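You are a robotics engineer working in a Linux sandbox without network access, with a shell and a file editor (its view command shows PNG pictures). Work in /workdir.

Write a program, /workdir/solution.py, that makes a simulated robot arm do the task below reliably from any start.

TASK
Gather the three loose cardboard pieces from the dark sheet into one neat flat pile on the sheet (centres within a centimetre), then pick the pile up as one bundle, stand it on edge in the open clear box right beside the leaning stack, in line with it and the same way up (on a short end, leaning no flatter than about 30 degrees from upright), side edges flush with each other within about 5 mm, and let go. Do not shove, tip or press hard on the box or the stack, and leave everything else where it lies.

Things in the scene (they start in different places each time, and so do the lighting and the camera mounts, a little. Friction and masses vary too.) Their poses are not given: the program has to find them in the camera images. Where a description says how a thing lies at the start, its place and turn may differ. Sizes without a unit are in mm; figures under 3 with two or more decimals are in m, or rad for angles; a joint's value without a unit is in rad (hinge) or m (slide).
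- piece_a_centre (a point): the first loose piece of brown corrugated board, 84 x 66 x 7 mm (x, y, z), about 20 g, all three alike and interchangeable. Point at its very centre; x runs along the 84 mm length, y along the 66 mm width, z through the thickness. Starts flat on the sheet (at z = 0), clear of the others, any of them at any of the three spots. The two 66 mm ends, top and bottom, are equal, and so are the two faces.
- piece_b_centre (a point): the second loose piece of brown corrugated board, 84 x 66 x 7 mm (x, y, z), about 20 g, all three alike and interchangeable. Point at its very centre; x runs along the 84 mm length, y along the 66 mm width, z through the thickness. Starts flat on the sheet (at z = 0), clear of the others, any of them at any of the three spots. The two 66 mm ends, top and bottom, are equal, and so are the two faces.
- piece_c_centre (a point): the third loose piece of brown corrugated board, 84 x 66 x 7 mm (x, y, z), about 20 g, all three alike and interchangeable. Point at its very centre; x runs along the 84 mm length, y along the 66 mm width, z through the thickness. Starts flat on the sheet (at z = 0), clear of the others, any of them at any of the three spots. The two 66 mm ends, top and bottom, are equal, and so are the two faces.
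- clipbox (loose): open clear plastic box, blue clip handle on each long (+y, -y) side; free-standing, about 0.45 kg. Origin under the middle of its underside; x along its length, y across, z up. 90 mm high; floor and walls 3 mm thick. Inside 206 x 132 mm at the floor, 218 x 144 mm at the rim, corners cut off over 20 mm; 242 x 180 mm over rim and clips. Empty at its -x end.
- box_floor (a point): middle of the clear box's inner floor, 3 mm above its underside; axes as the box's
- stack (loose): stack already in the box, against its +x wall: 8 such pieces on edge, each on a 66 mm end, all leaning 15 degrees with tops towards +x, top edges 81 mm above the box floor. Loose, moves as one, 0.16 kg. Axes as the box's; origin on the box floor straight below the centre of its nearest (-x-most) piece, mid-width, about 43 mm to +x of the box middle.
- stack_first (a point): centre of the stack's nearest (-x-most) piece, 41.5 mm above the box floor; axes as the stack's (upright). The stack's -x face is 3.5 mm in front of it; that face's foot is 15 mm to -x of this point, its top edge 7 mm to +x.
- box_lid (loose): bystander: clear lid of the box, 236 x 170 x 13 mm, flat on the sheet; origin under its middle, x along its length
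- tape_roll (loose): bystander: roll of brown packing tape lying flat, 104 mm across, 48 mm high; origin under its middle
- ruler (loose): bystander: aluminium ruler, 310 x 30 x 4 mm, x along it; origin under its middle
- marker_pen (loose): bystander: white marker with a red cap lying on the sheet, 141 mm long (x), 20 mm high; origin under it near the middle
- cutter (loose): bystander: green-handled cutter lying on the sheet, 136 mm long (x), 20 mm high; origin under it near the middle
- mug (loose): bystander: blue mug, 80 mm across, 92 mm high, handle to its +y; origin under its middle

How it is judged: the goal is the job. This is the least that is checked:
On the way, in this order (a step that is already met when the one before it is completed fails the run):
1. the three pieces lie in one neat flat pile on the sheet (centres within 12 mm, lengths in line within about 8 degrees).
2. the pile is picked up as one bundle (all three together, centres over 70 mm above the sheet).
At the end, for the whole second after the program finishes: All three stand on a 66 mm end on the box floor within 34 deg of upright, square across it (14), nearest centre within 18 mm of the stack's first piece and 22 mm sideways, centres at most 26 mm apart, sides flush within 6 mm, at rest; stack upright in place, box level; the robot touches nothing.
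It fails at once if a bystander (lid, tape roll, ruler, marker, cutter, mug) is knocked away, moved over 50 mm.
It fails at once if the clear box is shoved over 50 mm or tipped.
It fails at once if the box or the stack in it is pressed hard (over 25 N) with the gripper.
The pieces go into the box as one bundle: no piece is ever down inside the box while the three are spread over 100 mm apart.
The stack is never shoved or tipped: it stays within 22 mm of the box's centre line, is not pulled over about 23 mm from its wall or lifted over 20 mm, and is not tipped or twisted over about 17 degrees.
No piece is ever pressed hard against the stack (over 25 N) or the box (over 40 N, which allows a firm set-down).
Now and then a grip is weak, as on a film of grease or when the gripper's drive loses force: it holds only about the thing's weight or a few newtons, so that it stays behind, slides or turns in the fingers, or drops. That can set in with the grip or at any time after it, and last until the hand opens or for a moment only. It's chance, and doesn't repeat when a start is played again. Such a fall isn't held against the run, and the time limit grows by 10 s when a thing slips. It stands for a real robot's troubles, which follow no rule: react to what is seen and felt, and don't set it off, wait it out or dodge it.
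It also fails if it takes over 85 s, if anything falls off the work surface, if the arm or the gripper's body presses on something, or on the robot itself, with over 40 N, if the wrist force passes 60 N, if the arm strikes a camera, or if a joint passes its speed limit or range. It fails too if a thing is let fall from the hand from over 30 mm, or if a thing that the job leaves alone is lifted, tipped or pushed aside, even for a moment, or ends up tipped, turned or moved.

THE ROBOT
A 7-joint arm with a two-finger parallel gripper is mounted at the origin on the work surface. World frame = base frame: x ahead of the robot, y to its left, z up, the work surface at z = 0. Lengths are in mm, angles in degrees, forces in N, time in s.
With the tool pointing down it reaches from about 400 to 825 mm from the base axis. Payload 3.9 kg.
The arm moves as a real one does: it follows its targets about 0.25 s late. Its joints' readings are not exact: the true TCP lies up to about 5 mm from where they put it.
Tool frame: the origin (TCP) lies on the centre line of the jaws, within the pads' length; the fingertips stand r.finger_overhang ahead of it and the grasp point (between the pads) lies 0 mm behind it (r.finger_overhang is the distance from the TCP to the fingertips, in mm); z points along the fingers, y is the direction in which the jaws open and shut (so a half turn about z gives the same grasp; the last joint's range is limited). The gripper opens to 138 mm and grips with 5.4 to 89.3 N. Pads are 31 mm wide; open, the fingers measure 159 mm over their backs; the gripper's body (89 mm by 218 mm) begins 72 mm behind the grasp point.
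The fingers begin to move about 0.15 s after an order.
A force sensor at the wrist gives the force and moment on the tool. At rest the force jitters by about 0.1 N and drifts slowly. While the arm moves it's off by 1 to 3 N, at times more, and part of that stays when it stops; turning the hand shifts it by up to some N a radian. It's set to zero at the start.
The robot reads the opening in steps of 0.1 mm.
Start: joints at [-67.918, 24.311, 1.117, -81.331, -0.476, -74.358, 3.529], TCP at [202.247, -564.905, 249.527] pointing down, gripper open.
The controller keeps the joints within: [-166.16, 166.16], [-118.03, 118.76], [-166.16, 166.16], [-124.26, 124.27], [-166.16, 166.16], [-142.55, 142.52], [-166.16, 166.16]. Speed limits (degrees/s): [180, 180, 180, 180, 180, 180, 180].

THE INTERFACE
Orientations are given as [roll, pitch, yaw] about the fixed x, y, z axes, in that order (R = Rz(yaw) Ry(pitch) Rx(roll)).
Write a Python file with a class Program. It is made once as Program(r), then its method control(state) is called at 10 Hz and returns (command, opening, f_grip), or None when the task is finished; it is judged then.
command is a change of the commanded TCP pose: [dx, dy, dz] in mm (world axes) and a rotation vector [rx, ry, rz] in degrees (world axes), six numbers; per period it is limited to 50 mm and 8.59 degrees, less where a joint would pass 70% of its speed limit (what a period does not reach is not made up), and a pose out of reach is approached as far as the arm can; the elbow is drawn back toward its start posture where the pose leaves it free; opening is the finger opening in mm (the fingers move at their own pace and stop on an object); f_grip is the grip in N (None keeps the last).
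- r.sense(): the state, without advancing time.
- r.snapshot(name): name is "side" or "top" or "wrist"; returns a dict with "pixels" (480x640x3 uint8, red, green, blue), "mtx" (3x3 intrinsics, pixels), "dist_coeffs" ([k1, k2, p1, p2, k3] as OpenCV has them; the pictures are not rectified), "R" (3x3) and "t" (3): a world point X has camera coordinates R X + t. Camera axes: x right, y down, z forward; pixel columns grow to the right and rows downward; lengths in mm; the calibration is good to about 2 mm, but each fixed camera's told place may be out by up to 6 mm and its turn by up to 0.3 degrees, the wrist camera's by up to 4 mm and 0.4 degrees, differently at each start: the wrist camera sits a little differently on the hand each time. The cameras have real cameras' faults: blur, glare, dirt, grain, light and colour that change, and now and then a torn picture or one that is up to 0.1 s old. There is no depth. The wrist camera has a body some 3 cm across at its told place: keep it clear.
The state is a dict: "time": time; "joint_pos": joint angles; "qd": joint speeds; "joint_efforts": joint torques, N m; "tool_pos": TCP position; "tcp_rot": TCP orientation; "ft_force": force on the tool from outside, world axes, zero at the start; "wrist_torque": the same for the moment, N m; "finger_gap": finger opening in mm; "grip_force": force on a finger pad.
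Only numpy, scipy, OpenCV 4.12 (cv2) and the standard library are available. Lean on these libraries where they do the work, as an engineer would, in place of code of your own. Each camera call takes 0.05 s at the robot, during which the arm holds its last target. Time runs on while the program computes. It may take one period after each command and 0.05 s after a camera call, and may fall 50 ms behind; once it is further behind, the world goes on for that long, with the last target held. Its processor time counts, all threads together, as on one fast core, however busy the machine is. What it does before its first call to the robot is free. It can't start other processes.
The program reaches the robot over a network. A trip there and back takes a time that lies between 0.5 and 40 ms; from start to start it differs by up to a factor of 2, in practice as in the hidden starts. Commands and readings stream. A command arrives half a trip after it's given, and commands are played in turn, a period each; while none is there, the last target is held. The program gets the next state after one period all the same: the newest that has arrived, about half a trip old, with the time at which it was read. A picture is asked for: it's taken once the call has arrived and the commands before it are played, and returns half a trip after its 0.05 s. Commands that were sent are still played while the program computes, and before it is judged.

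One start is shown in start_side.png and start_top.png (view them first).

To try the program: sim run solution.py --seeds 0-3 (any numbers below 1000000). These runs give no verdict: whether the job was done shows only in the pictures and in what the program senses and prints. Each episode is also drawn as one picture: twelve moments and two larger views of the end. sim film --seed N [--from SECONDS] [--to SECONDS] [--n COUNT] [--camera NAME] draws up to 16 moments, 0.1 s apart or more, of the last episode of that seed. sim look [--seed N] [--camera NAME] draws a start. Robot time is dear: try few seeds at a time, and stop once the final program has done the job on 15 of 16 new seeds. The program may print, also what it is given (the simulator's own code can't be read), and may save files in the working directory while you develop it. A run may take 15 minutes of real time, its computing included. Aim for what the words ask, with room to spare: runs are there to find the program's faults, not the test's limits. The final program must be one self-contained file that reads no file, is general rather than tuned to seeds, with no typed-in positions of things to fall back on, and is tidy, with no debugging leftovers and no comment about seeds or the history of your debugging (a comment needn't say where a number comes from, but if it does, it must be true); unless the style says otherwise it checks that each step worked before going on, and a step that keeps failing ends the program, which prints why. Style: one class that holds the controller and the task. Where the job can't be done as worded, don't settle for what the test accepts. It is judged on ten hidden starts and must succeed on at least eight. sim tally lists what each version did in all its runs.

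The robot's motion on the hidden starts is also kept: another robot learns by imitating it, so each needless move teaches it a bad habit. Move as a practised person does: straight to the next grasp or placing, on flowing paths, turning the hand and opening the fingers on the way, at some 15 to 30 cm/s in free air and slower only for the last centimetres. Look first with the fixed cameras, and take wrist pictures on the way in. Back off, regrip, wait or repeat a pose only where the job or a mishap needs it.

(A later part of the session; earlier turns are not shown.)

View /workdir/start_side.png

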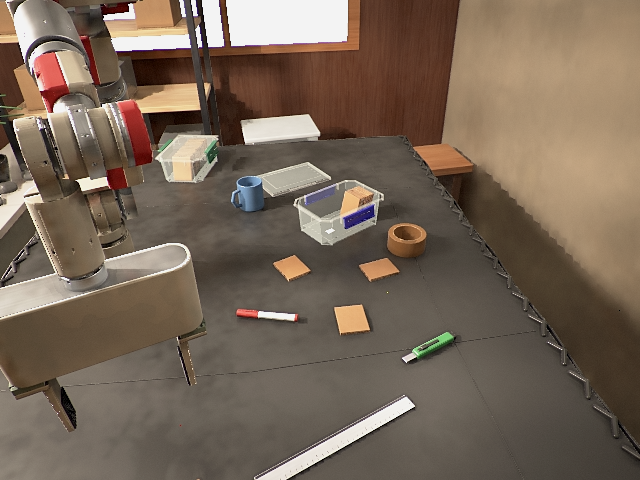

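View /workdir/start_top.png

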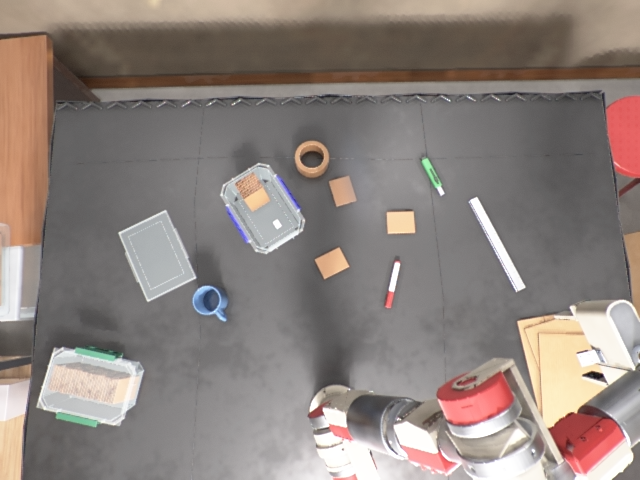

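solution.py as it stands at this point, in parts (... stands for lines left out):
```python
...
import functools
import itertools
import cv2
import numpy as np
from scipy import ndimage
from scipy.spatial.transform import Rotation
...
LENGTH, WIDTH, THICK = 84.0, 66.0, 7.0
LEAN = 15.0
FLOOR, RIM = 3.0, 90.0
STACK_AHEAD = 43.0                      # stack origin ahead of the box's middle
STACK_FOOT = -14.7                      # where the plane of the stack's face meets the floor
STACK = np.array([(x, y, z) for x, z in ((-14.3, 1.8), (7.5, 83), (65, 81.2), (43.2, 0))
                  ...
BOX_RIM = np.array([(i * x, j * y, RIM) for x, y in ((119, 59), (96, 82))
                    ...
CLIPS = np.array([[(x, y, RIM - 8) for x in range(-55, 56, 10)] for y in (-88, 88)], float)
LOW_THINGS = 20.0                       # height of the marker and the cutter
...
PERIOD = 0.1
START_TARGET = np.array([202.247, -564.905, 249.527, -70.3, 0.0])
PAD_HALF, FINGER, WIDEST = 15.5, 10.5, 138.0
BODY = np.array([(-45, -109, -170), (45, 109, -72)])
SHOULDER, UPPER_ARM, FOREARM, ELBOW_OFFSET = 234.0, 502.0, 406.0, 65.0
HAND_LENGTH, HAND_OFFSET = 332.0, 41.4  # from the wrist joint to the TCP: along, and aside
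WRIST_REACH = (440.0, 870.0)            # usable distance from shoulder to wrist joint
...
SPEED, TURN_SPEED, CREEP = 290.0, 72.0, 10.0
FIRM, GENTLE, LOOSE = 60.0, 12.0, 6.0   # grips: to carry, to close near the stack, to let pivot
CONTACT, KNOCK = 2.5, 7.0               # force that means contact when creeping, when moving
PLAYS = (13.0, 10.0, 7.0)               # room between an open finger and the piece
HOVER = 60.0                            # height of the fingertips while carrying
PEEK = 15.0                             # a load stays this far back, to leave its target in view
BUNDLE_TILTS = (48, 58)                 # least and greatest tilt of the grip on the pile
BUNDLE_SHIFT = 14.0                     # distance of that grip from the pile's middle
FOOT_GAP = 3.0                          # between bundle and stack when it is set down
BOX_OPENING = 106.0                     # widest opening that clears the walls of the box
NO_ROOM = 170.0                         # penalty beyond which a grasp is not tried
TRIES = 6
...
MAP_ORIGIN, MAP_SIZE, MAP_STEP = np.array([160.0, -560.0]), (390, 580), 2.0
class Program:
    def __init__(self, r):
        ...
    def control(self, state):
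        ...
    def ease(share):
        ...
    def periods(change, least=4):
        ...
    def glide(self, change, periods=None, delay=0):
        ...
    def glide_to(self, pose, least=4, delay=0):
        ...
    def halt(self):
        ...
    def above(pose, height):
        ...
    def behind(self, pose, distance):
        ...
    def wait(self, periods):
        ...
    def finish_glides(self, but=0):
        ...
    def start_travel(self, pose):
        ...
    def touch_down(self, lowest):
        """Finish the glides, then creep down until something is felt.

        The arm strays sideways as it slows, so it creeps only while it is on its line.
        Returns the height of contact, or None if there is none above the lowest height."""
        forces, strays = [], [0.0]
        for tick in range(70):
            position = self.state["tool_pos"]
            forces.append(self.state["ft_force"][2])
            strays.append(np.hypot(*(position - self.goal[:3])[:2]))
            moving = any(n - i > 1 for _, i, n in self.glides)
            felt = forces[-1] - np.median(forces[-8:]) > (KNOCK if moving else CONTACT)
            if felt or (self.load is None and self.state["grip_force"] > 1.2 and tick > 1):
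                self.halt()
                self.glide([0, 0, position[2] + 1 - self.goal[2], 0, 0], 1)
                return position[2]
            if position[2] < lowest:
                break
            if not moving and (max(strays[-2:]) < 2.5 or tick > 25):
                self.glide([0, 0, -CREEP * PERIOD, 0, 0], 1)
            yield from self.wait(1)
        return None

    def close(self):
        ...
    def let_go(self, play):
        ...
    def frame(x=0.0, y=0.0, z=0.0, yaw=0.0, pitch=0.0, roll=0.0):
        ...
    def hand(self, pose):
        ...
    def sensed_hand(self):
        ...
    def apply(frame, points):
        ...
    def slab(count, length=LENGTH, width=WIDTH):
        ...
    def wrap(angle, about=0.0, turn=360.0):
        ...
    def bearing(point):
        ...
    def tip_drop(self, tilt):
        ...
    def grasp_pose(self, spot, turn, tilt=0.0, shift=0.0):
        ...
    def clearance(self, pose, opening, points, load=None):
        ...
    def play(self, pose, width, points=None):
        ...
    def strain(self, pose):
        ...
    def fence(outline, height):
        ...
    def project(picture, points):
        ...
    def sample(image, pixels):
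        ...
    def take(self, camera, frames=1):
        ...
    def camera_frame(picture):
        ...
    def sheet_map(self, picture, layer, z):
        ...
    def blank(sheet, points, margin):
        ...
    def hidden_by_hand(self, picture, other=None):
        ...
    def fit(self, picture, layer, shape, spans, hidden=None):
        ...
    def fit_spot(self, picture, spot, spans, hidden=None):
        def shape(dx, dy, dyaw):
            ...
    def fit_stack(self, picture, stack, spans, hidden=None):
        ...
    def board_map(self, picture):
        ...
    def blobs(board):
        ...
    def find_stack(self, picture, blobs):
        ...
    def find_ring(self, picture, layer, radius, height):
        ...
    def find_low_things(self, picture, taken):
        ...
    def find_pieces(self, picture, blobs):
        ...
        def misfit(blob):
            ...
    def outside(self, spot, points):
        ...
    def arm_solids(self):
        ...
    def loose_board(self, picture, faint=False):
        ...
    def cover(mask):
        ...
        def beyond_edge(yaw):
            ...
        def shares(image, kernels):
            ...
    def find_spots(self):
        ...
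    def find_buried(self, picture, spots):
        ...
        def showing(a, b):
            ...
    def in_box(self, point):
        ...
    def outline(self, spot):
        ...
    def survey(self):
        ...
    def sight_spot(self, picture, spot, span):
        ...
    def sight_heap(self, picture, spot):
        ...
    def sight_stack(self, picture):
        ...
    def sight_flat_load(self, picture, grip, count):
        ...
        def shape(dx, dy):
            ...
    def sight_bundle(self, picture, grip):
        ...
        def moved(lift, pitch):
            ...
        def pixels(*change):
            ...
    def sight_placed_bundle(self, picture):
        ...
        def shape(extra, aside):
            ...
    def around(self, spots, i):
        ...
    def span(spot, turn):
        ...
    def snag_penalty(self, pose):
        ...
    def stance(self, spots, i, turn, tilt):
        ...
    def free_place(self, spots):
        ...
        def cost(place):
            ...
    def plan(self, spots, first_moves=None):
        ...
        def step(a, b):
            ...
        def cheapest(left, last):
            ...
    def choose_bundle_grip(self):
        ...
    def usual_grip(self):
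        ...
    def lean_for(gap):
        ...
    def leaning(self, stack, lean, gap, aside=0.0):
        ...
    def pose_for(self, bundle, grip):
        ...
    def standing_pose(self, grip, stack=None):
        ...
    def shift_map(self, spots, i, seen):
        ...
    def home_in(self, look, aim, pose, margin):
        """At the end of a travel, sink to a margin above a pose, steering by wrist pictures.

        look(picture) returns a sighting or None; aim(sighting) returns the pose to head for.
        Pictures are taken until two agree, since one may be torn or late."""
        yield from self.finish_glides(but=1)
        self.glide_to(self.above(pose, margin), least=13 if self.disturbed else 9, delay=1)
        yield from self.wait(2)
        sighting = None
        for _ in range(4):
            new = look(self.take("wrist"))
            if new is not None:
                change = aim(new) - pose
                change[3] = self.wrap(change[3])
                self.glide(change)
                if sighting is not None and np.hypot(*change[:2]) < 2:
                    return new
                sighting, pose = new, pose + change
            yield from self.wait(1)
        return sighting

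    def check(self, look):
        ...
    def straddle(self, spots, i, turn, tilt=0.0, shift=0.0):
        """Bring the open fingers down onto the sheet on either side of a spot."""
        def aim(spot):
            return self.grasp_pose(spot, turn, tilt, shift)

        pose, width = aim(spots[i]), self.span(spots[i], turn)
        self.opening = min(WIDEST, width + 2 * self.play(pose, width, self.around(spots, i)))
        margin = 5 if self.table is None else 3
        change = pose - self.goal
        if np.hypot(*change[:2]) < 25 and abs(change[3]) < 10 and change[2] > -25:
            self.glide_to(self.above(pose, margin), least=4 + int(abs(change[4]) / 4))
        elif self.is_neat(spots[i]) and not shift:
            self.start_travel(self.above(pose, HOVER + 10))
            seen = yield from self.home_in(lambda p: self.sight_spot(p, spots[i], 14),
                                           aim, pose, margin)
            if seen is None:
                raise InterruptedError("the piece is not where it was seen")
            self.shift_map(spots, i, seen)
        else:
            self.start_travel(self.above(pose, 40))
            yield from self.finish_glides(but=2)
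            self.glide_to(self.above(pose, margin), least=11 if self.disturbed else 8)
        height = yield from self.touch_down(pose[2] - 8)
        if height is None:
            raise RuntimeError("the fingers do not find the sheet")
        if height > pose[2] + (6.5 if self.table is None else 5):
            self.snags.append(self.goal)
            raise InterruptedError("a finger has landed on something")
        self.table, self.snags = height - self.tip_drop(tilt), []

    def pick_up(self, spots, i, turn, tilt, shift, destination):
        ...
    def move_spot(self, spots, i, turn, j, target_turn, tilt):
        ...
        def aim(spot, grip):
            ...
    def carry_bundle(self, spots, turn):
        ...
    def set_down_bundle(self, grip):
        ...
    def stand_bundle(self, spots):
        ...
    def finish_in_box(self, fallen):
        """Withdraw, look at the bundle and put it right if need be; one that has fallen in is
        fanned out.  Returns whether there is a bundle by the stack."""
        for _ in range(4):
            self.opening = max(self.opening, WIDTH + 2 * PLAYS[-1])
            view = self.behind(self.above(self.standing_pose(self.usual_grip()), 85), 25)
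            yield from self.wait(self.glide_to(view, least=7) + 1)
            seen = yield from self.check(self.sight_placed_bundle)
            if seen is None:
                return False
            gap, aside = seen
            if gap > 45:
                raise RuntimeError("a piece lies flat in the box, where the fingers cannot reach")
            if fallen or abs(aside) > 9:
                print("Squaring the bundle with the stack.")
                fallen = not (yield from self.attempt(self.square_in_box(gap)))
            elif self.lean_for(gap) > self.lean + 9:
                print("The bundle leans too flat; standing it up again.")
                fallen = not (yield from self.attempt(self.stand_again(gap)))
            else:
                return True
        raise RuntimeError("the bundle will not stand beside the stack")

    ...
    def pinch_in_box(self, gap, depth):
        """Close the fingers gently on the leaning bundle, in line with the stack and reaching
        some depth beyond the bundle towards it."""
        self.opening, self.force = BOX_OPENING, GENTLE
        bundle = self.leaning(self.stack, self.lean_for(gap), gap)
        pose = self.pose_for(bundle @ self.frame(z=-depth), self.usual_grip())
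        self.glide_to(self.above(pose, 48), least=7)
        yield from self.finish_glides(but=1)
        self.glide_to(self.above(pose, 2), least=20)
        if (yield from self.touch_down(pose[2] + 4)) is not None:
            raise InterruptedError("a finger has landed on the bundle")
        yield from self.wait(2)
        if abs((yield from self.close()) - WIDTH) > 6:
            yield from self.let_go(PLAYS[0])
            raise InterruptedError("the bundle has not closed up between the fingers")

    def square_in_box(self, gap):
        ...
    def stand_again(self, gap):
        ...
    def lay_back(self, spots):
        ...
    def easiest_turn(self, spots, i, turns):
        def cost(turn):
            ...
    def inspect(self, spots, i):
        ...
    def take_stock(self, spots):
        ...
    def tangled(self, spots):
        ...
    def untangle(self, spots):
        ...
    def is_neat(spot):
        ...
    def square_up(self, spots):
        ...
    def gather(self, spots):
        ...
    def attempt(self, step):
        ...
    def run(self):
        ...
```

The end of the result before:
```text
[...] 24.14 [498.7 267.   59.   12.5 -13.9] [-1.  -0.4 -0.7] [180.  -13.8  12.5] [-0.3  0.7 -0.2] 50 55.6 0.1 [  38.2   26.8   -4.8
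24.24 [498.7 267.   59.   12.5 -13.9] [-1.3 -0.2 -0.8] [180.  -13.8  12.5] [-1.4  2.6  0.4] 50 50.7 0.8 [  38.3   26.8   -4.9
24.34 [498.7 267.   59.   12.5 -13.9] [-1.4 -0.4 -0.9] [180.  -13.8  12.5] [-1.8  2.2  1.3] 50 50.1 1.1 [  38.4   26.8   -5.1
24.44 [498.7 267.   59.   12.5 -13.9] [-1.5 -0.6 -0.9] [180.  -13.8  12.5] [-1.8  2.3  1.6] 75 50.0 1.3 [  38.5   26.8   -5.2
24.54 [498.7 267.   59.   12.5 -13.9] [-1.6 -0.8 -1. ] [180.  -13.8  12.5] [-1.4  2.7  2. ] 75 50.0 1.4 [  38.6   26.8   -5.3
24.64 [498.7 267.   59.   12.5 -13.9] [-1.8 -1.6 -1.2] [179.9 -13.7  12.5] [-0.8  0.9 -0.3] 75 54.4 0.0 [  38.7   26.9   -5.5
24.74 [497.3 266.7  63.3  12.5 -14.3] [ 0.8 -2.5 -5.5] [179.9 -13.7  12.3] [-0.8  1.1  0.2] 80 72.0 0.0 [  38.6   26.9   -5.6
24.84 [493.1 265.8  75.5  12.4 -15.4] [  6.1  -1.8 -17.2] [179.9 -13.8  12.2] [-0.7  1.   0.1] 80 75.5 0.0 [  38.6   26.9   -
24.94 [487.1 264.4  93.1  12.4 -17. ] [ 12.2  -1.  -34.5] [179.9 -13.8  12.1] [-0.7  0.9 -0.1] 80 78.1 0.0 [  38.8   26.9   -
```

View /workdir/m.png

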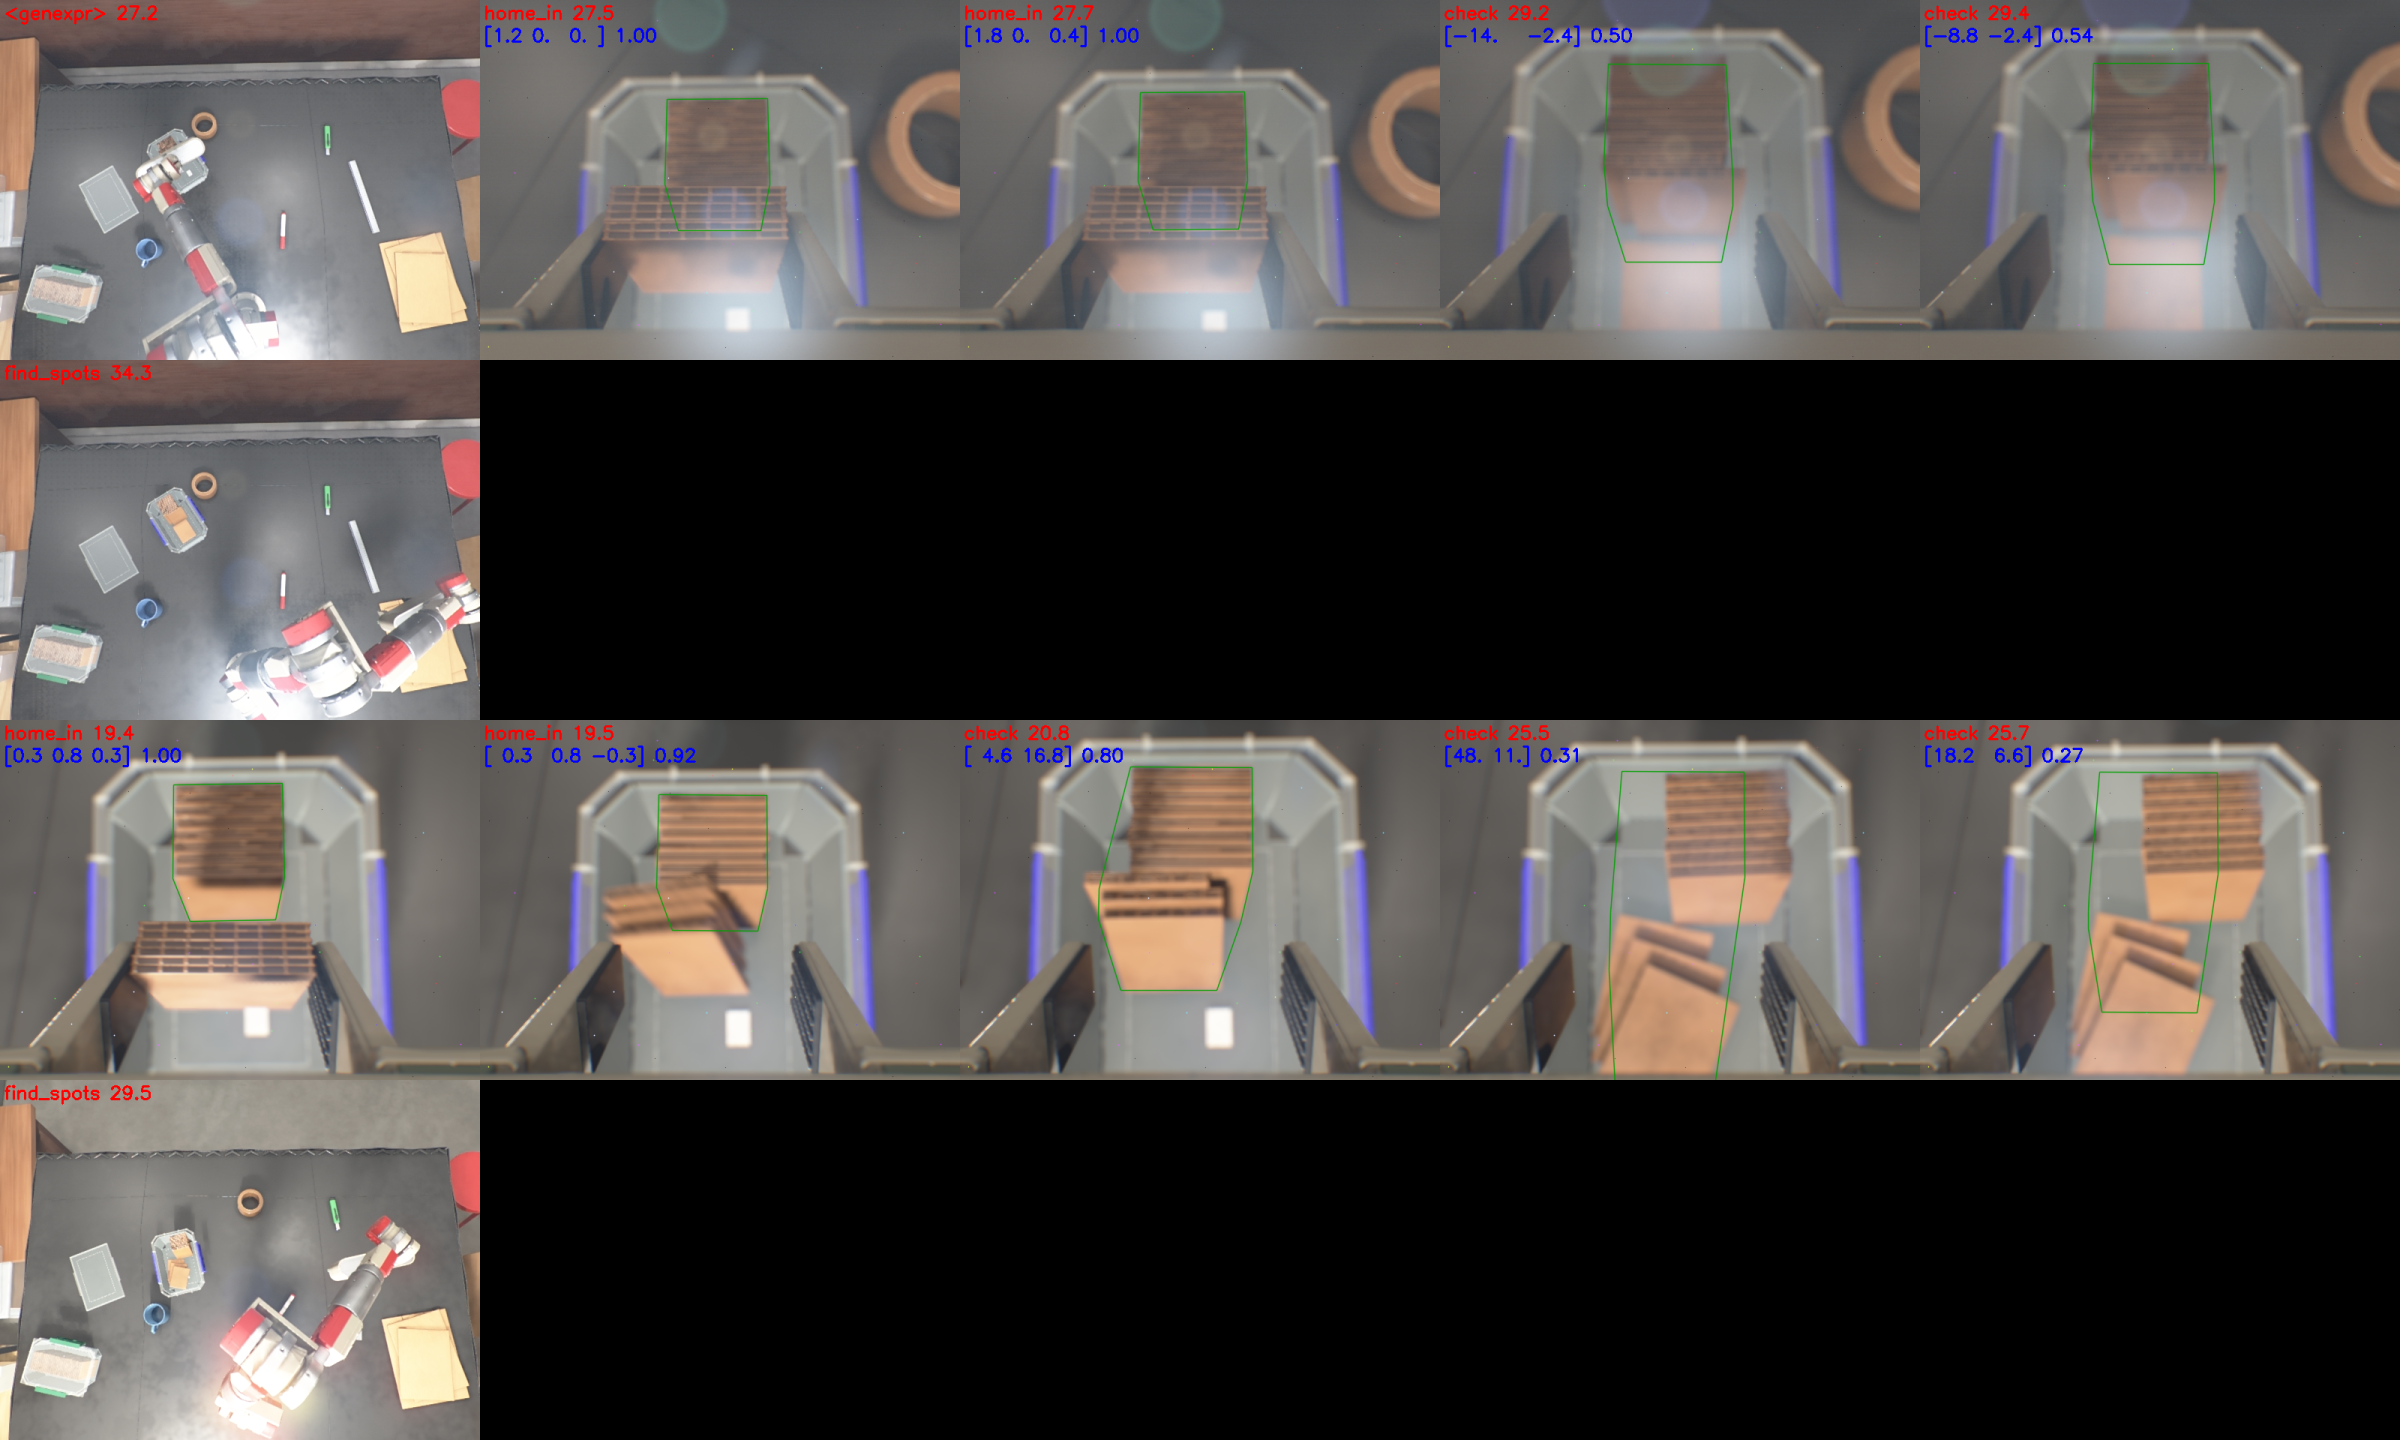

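```bash
cd /workdir && python3 - <<'E'
s=open('solution.py').read()
def rep(a,b):
    global s
    assert s.count(a)==1,(s.count(a),a)
    s=s.replace(a,b)
rep('''        yield from self.wait(2)
        if abs((yield from self.close()) - WIDTH) > 6:
''','''        while self.opening > WIDTH:         # at their own pace the fingers would topple it
            self.opening -= 4
            yield
        if abs((yield from self.close()) - WIDTH) > 6:
''')
rep('''            if fallen or abs(aside) > 9:
''','''            if abs(aside) > 14:
                raise RuntimeError("the bundle has landed too near the wall for a finger")
            if fallen or abs(aside) > 9:
''')
rep('''        yield from self.wait(1)
        yield from self.let_go(PLAYS[-1])

    def stand_bundle''','''        if height is None:
            raise RuntimeError("the bundle does not find the floor of the box")
        yield from self.wait(1)
        yield from self.let_go(PLAYS[-1])

    def stand_bundle''') if False else None
open('solution.py','w').write(s)
E
sed -n 880,1075p solution.py; python3 -m pyflakes solution.py 2>&1 | head; for n in $(grep -oP '^\s+def \K\w+' solution.py; grep -oP '^[A-Z_, ]+(?= =)' solution.py | tr -d ','); do c=$(grep -cw $n solution.py); [ $c -lt 2 ] && echo unused $n; done
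```

```text

    def check(self, look):
        """The first sighting in up to two wrist pictures, or None."""
        sighting = look(self.take("wrist"))
        if sighting is None:
            yield from self.wait(1)
            sighting = look(self.take("wrist"))
        return sighting

    def straddle(self, spots, i, turn, tilt=0.0, shift=0.0):
        """Bring the open fingers down onto the sheet on either side of a spot."""
        def aim(spot):
            return self.grasp_pose(spot, turn, tilt, shift)

        pose, width = aim(spots[i]), self.span(spots[i], turn)
        self.opening = min(WIDEST, width + 2 * self.play(pose, width, self.around(spots, i)))
        margin = 5 if self.table is None else 3
        change = pose - self.goal
        if np.hypot(*change[:2]) < 25 and abs(change[3]) < 10 and change[2] > -25:
            self.glide_to(self.above(pose, margin), least=4 + int(abs(change[4]) / 4))
        elif self.is_neat(spots[i]) and not shift:
            self.start_travel(self.above(pose, HOVER + 10))
            seen = yield from self.home_in(lambda p: self.sight_spot(p, spots[i], 14),
                                           aim, pose, margin)
            if seen is None:
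                raise InterruptedError("the piece is not where it was seen")
            self.shift_map(spots, i, seen)
        else:
            self.start_travel(self.above(pose, 40))
            yield from self.finish_glides(but=2)
            self.glide_to(self.above(pose, margin), least=11 if self.disturbed else 8)
        height = yield from self.touch_down(pose[2] - 8)
        if height is None:
            raise RuntimeError("the fingers do not find the sheet")
        if height > pose[2] + (6.5 if self.table is None else 5):
            self.snags.append(self.goal)
            raise InterruptedError("a finger has landed on something")
        self.table, self.snags = height - self.tip_drop(tilt), []

    def pick_up(self, spots, i, turn, tilt, shift, destination):
        """Grip all that lies at a spot and set off for destination(grip); returns the grip.

        If the grip is felt to give way as the hand starts to rise, it grips afresh."""
        for _ in range(3):
            yield from self.straddle(spots, i, turn, tilt, shift)
            gap = yield from self.close()
            if abs(gap - (LENGTH if turn % 180 else WIDTH)) > 4:
                yield from self.let_go(PLAYS[-1])
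                raise InterruptedError(f"the fingers closed to an unexpected {gap:.0f} mm")
            position, start = self.state["tool_pos"], self.goal
            ahead = self.frame(yaw=start[3])[:2, 0] @ (spots[i][:2] - position[:2])
            grip = (np.linalg.inv(self.hand([0, 0, position[2], 0, tilt]))
                    @ self.frame(ahead, -self.aside, self.table, turn % 180))
            self.load, self.source = self.apply(grip, self.slab(spots[i][3])), i
            self.start_travel(destination(grip))
            for _ in range(3):
                yield from self.wait(1)
                if self.state["grip_force"] < FIRM / 3:
                    break
            else:
                return grip
            print("The grip has given way; gripping again.")
            self.halt()
            self.glide(self.above(start, 3) - self.goal, 1)
            yield from self.let_go(PLAYS[-1])
        raise RuntimeError("the grip keeps giving way")

    def move_spot(self, spots, i, turn, j, target_turn, tilt):
        """Lay what lies at one spot on another."""
        def aim(spot, grip):
            pose = self.grasp_pose(spot, target_turn, tilt)
            pose[:2] += spot[:2] - (self.hand(pose) @ grip)[:2, 3]
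            return pose

        grip = yield from self.pick_up(
            spots, i, turn, tilt, 0,
            lambda g: self.behind(self.above(aim(spots[j], g), HOVER), PEEK))
        yield from self.wait(3)
        seen = yield from self.check(lambda p: self.sight_flat_load(p, grip, spots[i][3]))
        if seen is not None:
            grip, self.aside = seen, seen[1, 3]
            self.load = self.apply(grip, self.slab(spots[i][3]))
        pose, rest = aim(spots[j], grip), spots[j][3] * THICK
        seen = yield from self.home_in(lambda p: self.sight_spot(p, spots[j], 9) if rest else None,
                                       lambda spot: aim(spot, grip), pose, rest + 3)
        if seen is not None:
            self.shift_map(spots, j, seen)
        height = yield from self.touch_down(pose[2] - 4)
        yield from self.wait(1)
        yield from self.let_go(self.play(pose, self.load_width))
        least, most = (min(rest, THICK), 3 * THICK) if self.disturbed else (rest, rest)
        if height is None or not least - 4.5 < height - pose[2] < most + 4.5:
            raise InterruptedError("the load did not come down flat on its target")
        spots[j][3] = min(3, spots[i][3] + spots[j][3])
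        spots[j][4:] = np.maximum(spots[i][4:], spots[j][4:])
        del spots[i]

    def carry_bundle(self, spots, turn):
        """Pick up the pile and bring it over the box; returns the grip."""
        grip = yield from self.pick_up(
            spots, 0, turn, self.bundle_tilt, BUNDLE_SHIFT,
            lambda g: self.behind(self.above(self.standing_pose(g), RIM + 15), 18))
        yield from self.wait(4)
        trouble = "the bundle has shifted in the fingers"
        if (yield from self.check(lambda p: self.sight_bundle(p, grip))) is not None:
            yield from self.finish_glides(but=4)
            seen = yield from self.check(lambda p: self.sight_bundle(p, grip))
            if seen is not None:
                yield from self.finish_glides(but=1)
                if not all(self.loose_board(self.take("top", n)).any() for n in (1, 3)):
                    self.load = self.apply(seen, self.slab(3))
                    return seen
                trouble = "a piece has stayed on the sheet"
        yield from self.lay_back(spots)
        raise InterruptedError(trouble)

    def set_down_bundle(self, grip):
        """Finish lowering the bundle, giving way to anything it meets early, and let go."""
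        floor = self.standing_pose(grip)[2]
        for _ in range(3):
            height = yield from self.touch_down(floor - 8)
            if height is None or height < floor + 25:
                break
            self.glide([0, 0, 4, 0, 0])
            yield from self.wait(self.glide_to(self.behind(self.goal, 9)) + 2)
            self.glide([0, 0, floor + 6 - self.goal[2], 0, 0], 15)
        yield from self.wait(1)
        yield from self.let_go(PLAYS[-1])

    def stand_bundle(self, spots):
        grip = yield from self.carry_bundle(spots, self.plan(spots)[1])
        seen = yield from self.home_in(self.sight_stack, lambda s: self.standing_pose(grip, s),
                                       self.standing_pose(grip), 6)
        if seen is not None:
            self.stack = seen
        yield from self.set_down_bundle(grip)

    def finish_in_box(self, fallen):
        """Withdraw, look at the bundle and put it right if need be; one that has fallen in is
        fanned out.  Returns whether there is a bundle by the stack."""
        for _ in range(4):
            self.opening = max(self.opening, WIDTH + 2 * PLAYS[-1])
            view = self.behind(self.above(self.standing_pose(self.usual_grip()), 85), 25)
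            yield from self.wait(self.glide_to(view, least=7) + 1)
            seen = yield from self.check(self.sight_placed_bundle)
            if seen is None:
                return False
            gap, aside = seen
            if gap > 45:
                raise RuntimeError("a piece lies flat in the box, where the fingers cannot reach")
            if abs(aside) > 14:
                raise RuntimeError("the bundle has landed too near the wall for a finger")
            if fallen or abs(aside) > 9:
                print("Squaring the bundle with the stack.")
                fallen = not (yield from self.attempt(self.square_in_box(gap)))
            elif self.lean_for(gap) > self.lean + 9:
                print("The bundle leans too flat; standing it up again.")
                fallen = not (yield from self.attempt(self.stand_again(gap)))
            else:
                return True
        raise RuntimeError("the bundle will not stand beside the stack")

    # ---------------------------------------------------------------- after a mishap

    def pinch_in_box(self, gap, depth):
        """Close the fingers gently on the leaning bundle, in line with the stack and reaching
        some depth beyond the bundle towards it."""
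        self.opening, self.force = BOX_OPENING, GENTLE
        bundle = self.leaning(self.stack, self.lean_for(gap), gap)
        pose = self.pose_for(bundle @ self.frame(z=-depth), self.usual_grip())
        self.glide_to(self.above(pose, 48), least=7)
        yield from self.finish_glides(but=1)
        self.glide_to(self.above(pose, 2), least=20)
        if (yield from self.touch_down(pose[2] + 4)) is not None:
            raise InterruptedError("a finger has landed on the bundle")
        while self.opening > WIDTH:         # at their own pace the fingers would topple it
            self.opening -= 4
            yield
        if abs((yield from self.close()) - WIDTH) > 6:
            yield from self.let_go(PLAYS[0])
            raise InterruptedError("the bundle has not closed up between the fingers")

    def square_in_box(self, gap):
        yield from self.pinch_in_box(gap / 2, 7)
        yield from self.let_go(PLAYS[-1])

    def stand_again(self, gap):
        depth = 3
        yield from self.pinch_in_box(gap, depth)
        grip = self.usual_grip() @ self.frame(z=depth)
        self.load = self.apply(grip, self.slab(3))
        yield from self.wait(self.glide([0, 0, 7, 0, 0]))
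        self.glide_to(self.above(self.standing_pose(grip), 7), least=10)
        yield from self.set_down_bundle(grip)

    def lay_back(self, spots):
unused __init__
unused control
```

```bash
cd /workdir && sim run solution.py --seeds 200-207; python3 -m dev.ends 200 201 202 203 204 205 206 207
```

View /workdir/m.png

```text
seed 200: ran (27.06 s, 0.1 s of it while the program computed)
  peaks (forces smoothed over 0.04 s; joint_speed as a share of its limit): {'wrist_N': 15.43, 'joint_speed': 0.39}
  printed:
    The grip has given way; gripping again.
    The grip has given way; gripping again.
    The bundle stands beside the stack.
seed 201: ran (22.88 s, 0.12 s of it while the program computed)
  peaks (forces smoothed over 0.04 s; joint_speed as a share of its limit): {'wrist_N': 9.61, 'joint_speed': 0.43}
  printed:
    The bundle stands beside the stack.
seed 202: ran (28.87 s, 0.11 s of it while the program computed)
  peaks (forces smoothed over 0.04 s; joint_speed as a share of its limit): {'wrist_N': 16.83, 'joint_speed': 0.4}
  printed:
    The bundle stands beside the stack.
seed 203: ran (28.91 s, 0.11 s of it while the program computed)
  peaks (forces smoothed over 0.04 s; joint_speed as a share of its limit): {'wrist_N': 30.68, 'joint_speed': 0.43}
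  printed:
    The grip has given way; gripping again.
    The bundle stands beside the stack.
seed 204: ran (30.33 s, 0.09 s of it while the program computed)
  peaks (forces smoothed over 0.04 s; joint_speed as a share of its limit): {'wrist_N': 17.39, 'joint_speed': 0.39}
  printed:
    The bundle stands beside the stack.
seed 205: ran (24.18 s, 0.11 s of it while the program computed)
  peaks (forces smoothed over 0.04 s; joint_speed as a share of its limit): {'wrist_N': 20.59, 'joint_speed': 0.51}
  printed:
    The bundle stands beside the stack.
seed 206: ran (25.17 s, 0.11 s of it while the program computed)
  peaks (forces smoothed over 0.04 s; joint_speed as a share of its limit): {'wrist_N': 14.01, 'joint_speed': 0.35}
  printed:
    The bundle stands beside the stack.
seed 207: ran (24.27 s, 0.1 s of it while the program computed)
  peaks (forces smoothed over 0.04 s; joint_speed as a share of its limit): {'wrist_N': 15.62, 'joint_speed': 0.29}
  printed:
    The bundle stands beside the stack.
seed 200 drawn, picture: /workdir/pics/film_83_200.png
seed 201 drawn, picture: /workdir/pics/film_83_201.png
seed 202 drawn, picture: /workdir/pics/film_83_202.png
seed 203 drawn, picture: /workdir/pics/film_83_203.png
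seed 204 drawn, picture: /workdir/pics/film_83_204.png
seed 205 drawn, picture: /workdir/pics/film_83_205.png
seed 206 drawn, picture: /workdir/pics/film_83_206.png
seed 207 drawn, picture: /workdir/pics/film_83_207.png
8 run
```

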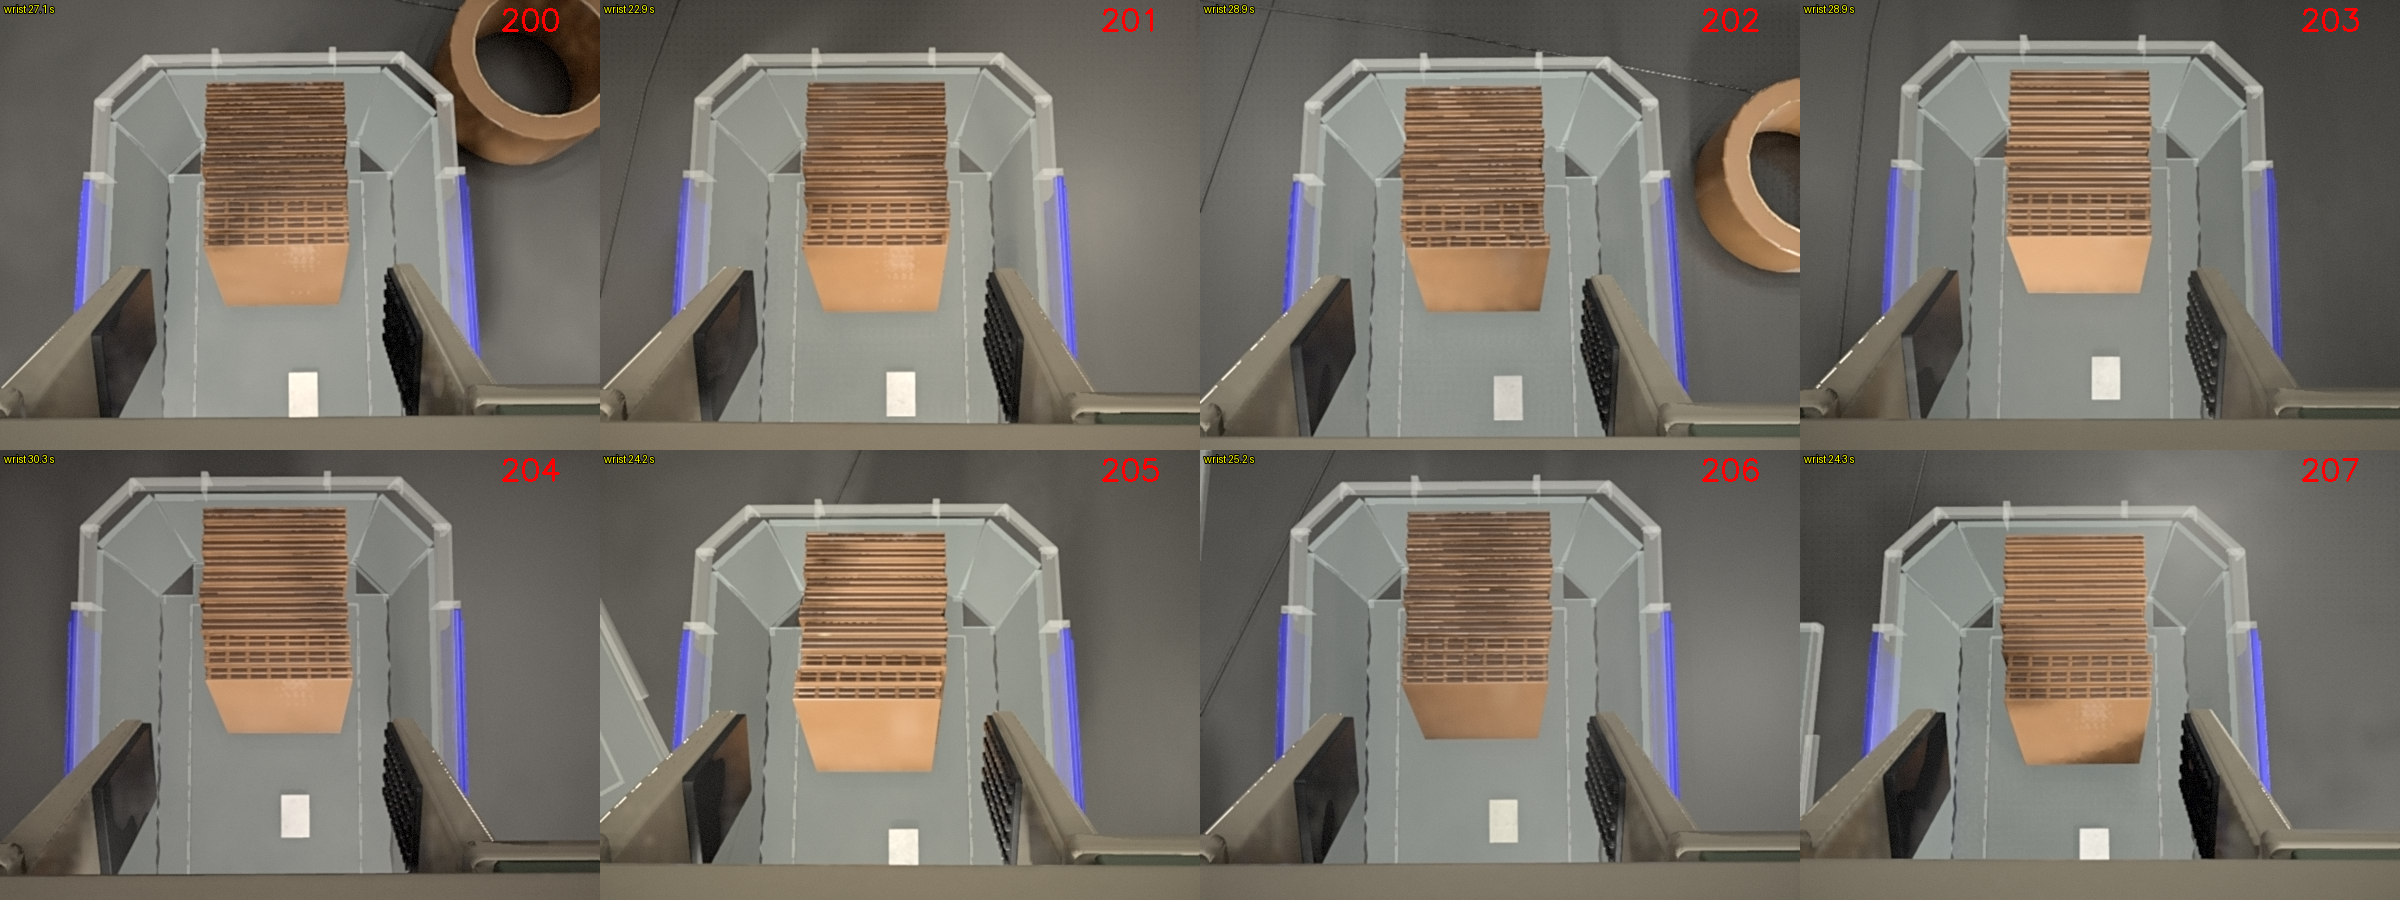

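```bash
cd /workdir && sim run solution.py --seeds 208-215 | grep -v drawn | sed 's/(forces smoothed.*limit)//'; python3 -m dev.ends 208 209 210 211 212 213 214 215; sim tally | tail -3
```

View /workdir/m.png

```text
seed 208: ran (26.7 s, 0.11 s of it while the program computed)
  peaks : {'wrist_N': 18.43, 'joint_speed': 0.33}
  printed:
    The bundle stands beside the stack.
seed 209: ran (53.82 s, 0.64 s of it while the program computed)
  peaks : {'wrist_N': 18.15, 'joint_speed': 0.4}
  printed:
    Mishap: the load did not come down flat on its target.
    Mishap: the bundle has shifted in the fingers.
    The bundle stands beside the stack.
seed 210: ran (28.0 s, 0.11 s of it while the program computed)
  peaks : {'wrist_N': 15.21, 'joint_speed': 0.38}
  printed:
    The bundle stands beside the stack.
seed 211: ran (27.28 s, 0.1 s of it while the program computed)
  peaks : {'wrist_N': 15.56, 'joint_speed': 0.35}
  printed:
    The bundle stands beside the stack.
seed 212: ran (28.16 s, 0.09 s of it while the program computed)
  peaks : {'wrist_N': 11.97, 'joint_speed': 0.29}
  printed:
    The bundle stands beside the stack.
seed 213: ran (26.49 s, 0.12 s of it while the program computed)
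  peaks : {'wrist_N': 12.71, 'joint_speed': 0.38}
  printed:
    The bundle stands beside the stack.
seed 214: ran (24.97 s, 0.11 s of it while the program computed)
  peaks : {'wrist_N': 15.06, 'joint_speed': 0.38}
  printed:
    The bundle stands beside the stack.
seed 215: ran (25.87 s, 0.09 s of it while the program computed)
  peaks : {'wrist_N': 10.72, 'joint_speed': 0.3}
  printed:
    The bundle stands beside the stack.
8 run
version 12, dev/logged.py: 3 runs, on seeds 100-101,103; peak wrist force 52 N, highest fall 92 mm, largest shift of a thing to be left alone 17 mm
version 13, dev/logged.py: 3 runs, on seeds 100,102-103; peak wrist force 17 N, highest fall 92 mm, largest shift of a thing to be left alone 6 mm
version 14, solution.py as it stands: 16 runs, on seeds 200-215; peak wrist force 31 N, highest fall 5 mm, largest shift of a thing to be left alone 0 mm
```

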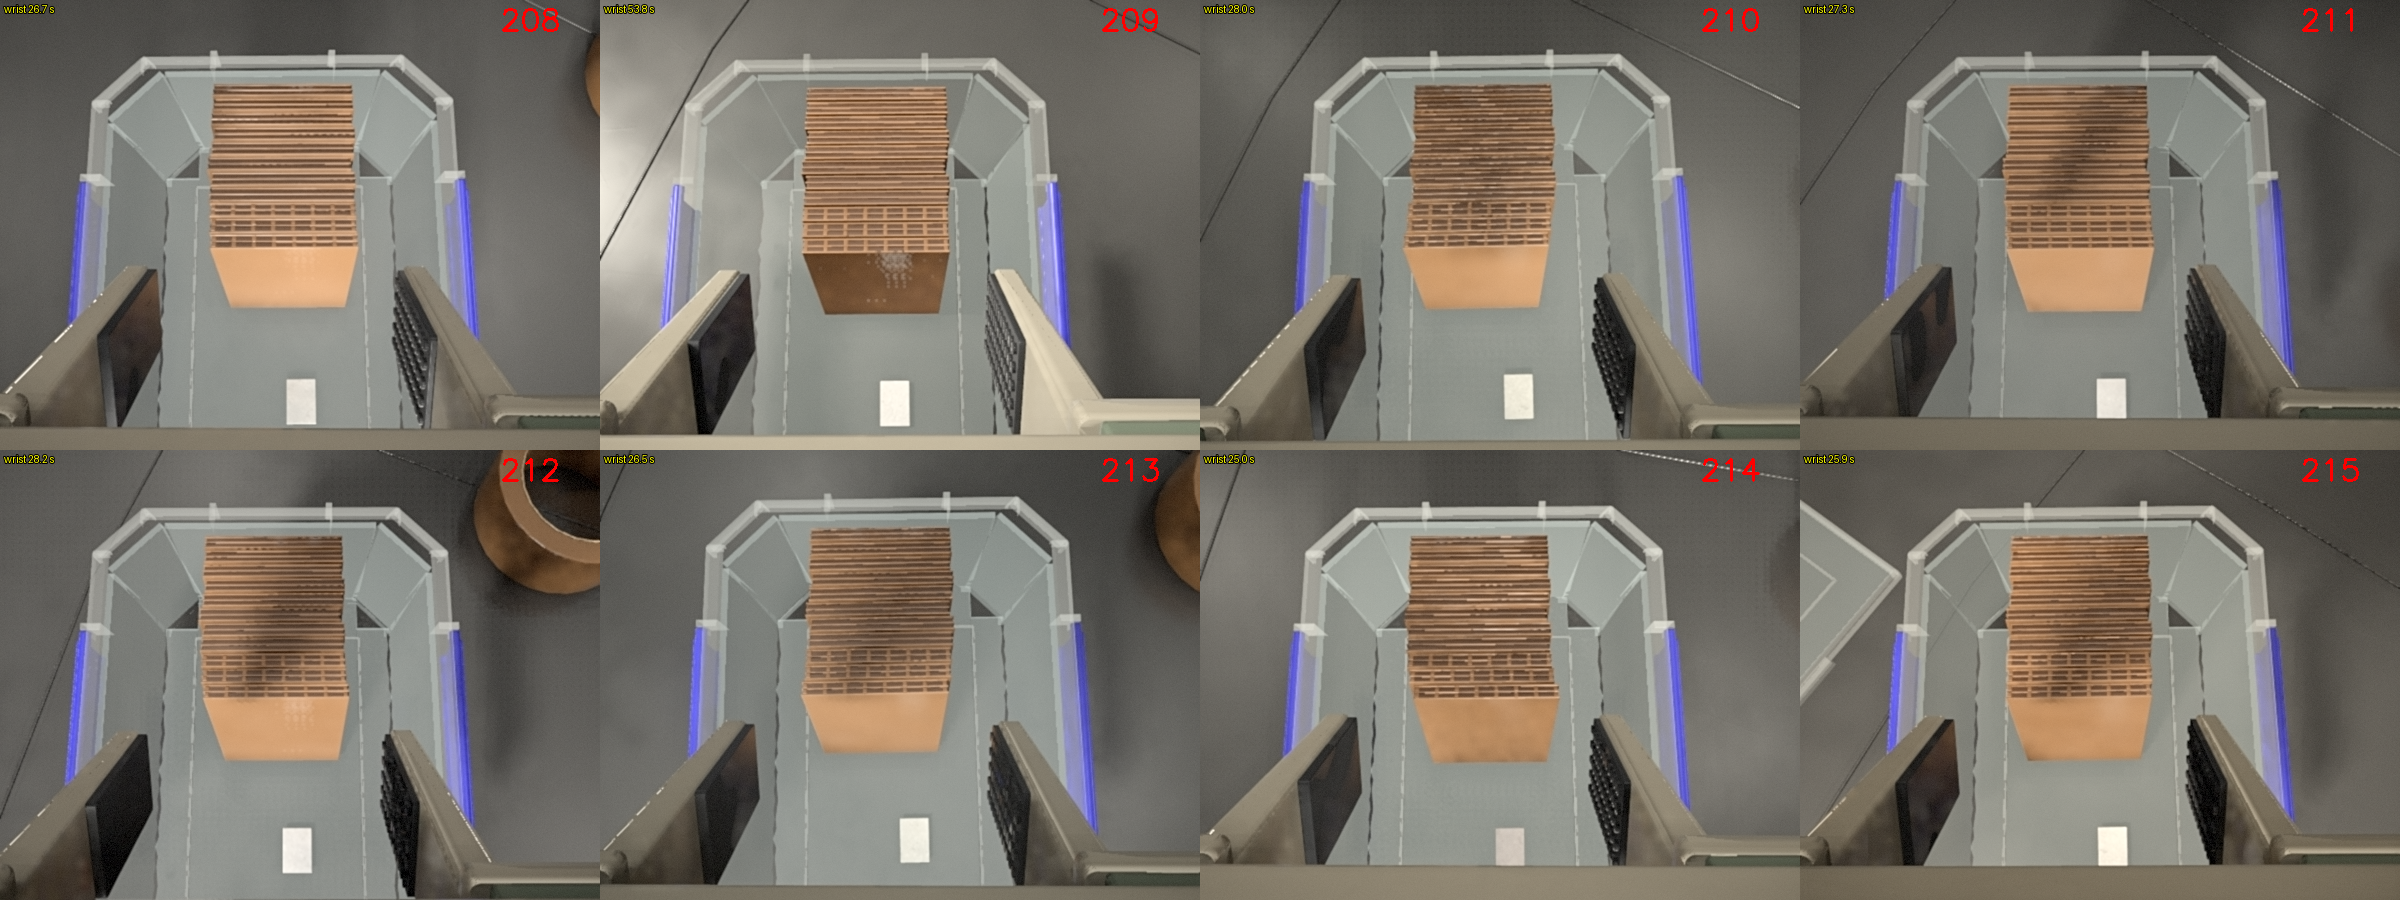

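```bash
cd /workdir && sim film --seed 209 --from 4 --to 19 --n 16 --camera wrist; sim film --seed 209 --from 20 --to 50 --n 16 --camera wrist; ls -t pics | head -2; python3 - <<'E'
import cv2,glob,os,numpy as np
f=sorted(glob.glob('pics/part_*_209.png'),key=os.path.getmtime)[-2:]
cv2.imwrite('m.png',np.hstack([cv2.imread(x) for x in f]))
E
```

View /workdir/m.png

```text
picture: /workdir/pics/part_2_209.png
picture: /workdir/pics/part_3_209.png
part_3_209.png
part_2_209.png
```

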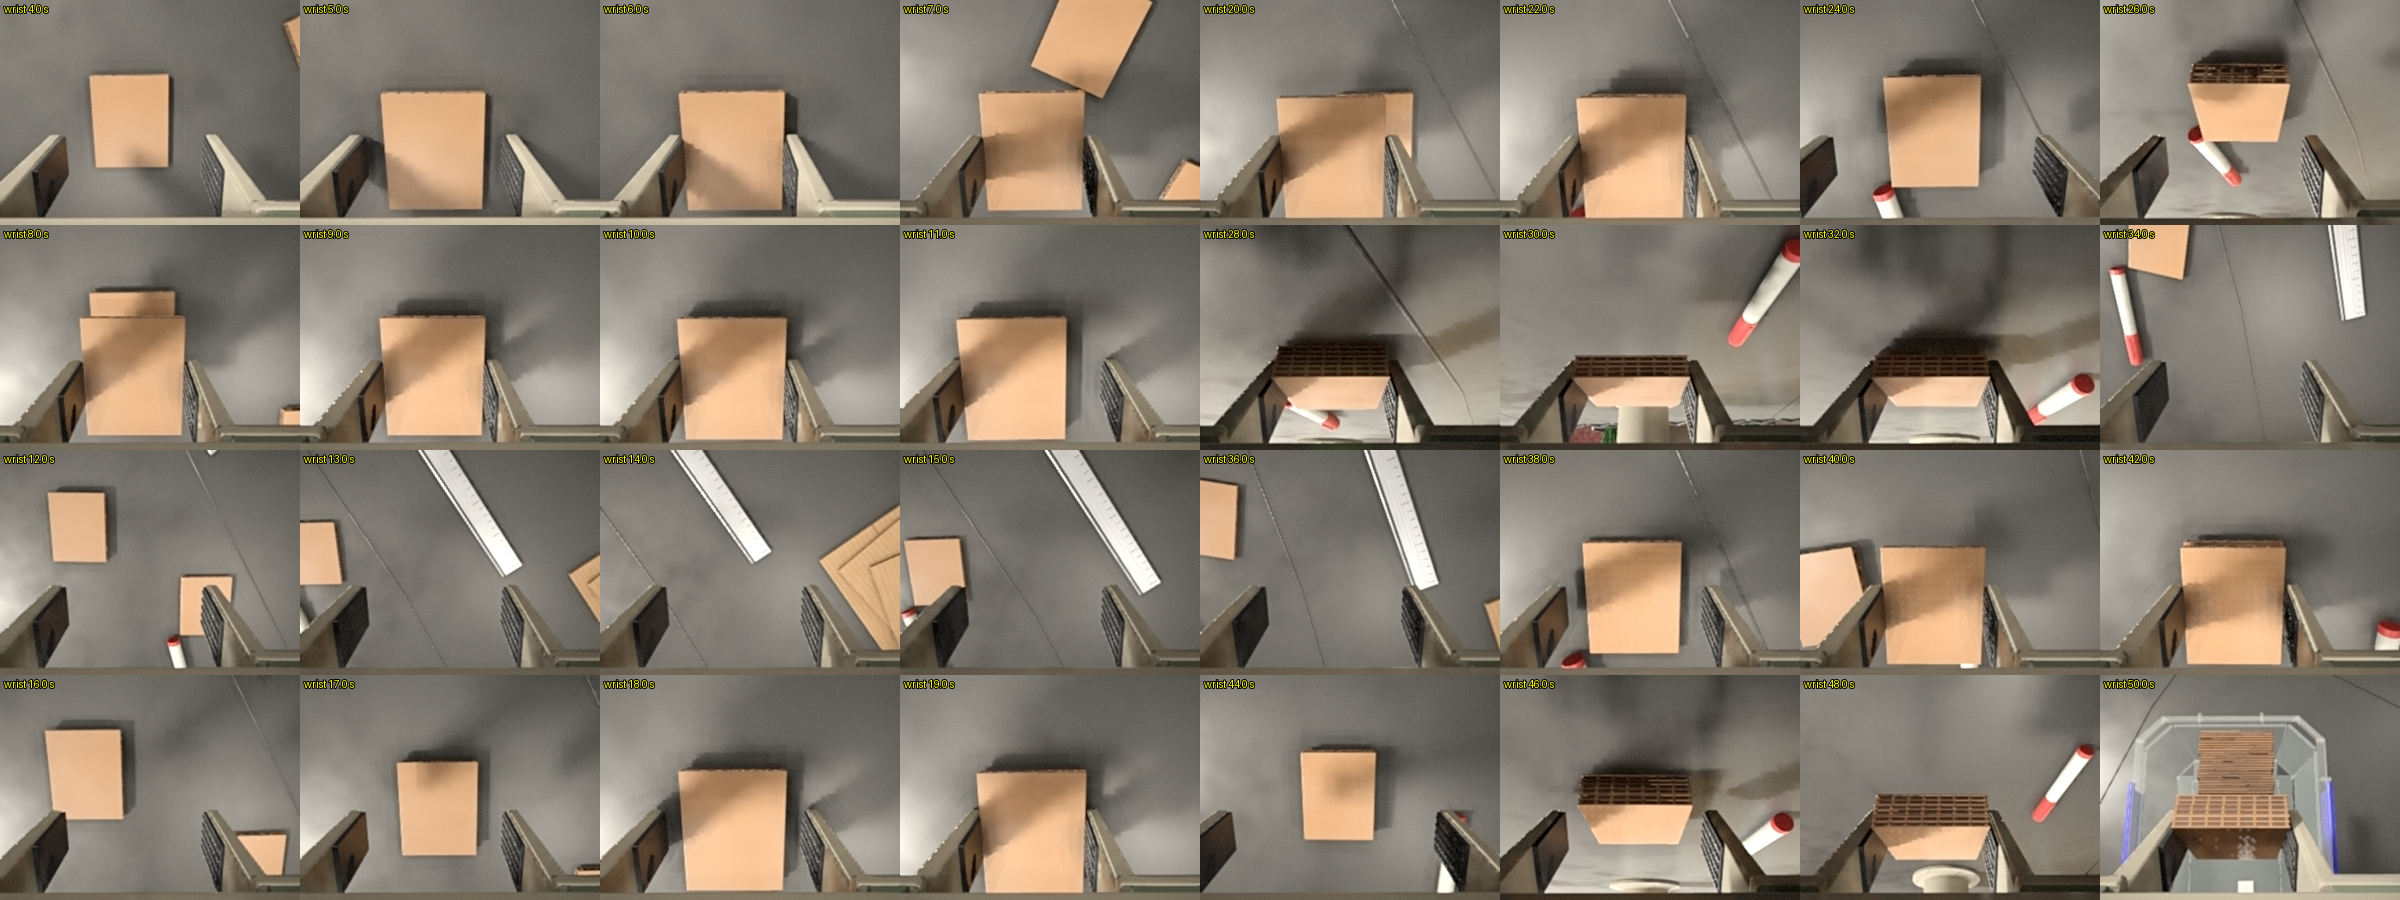

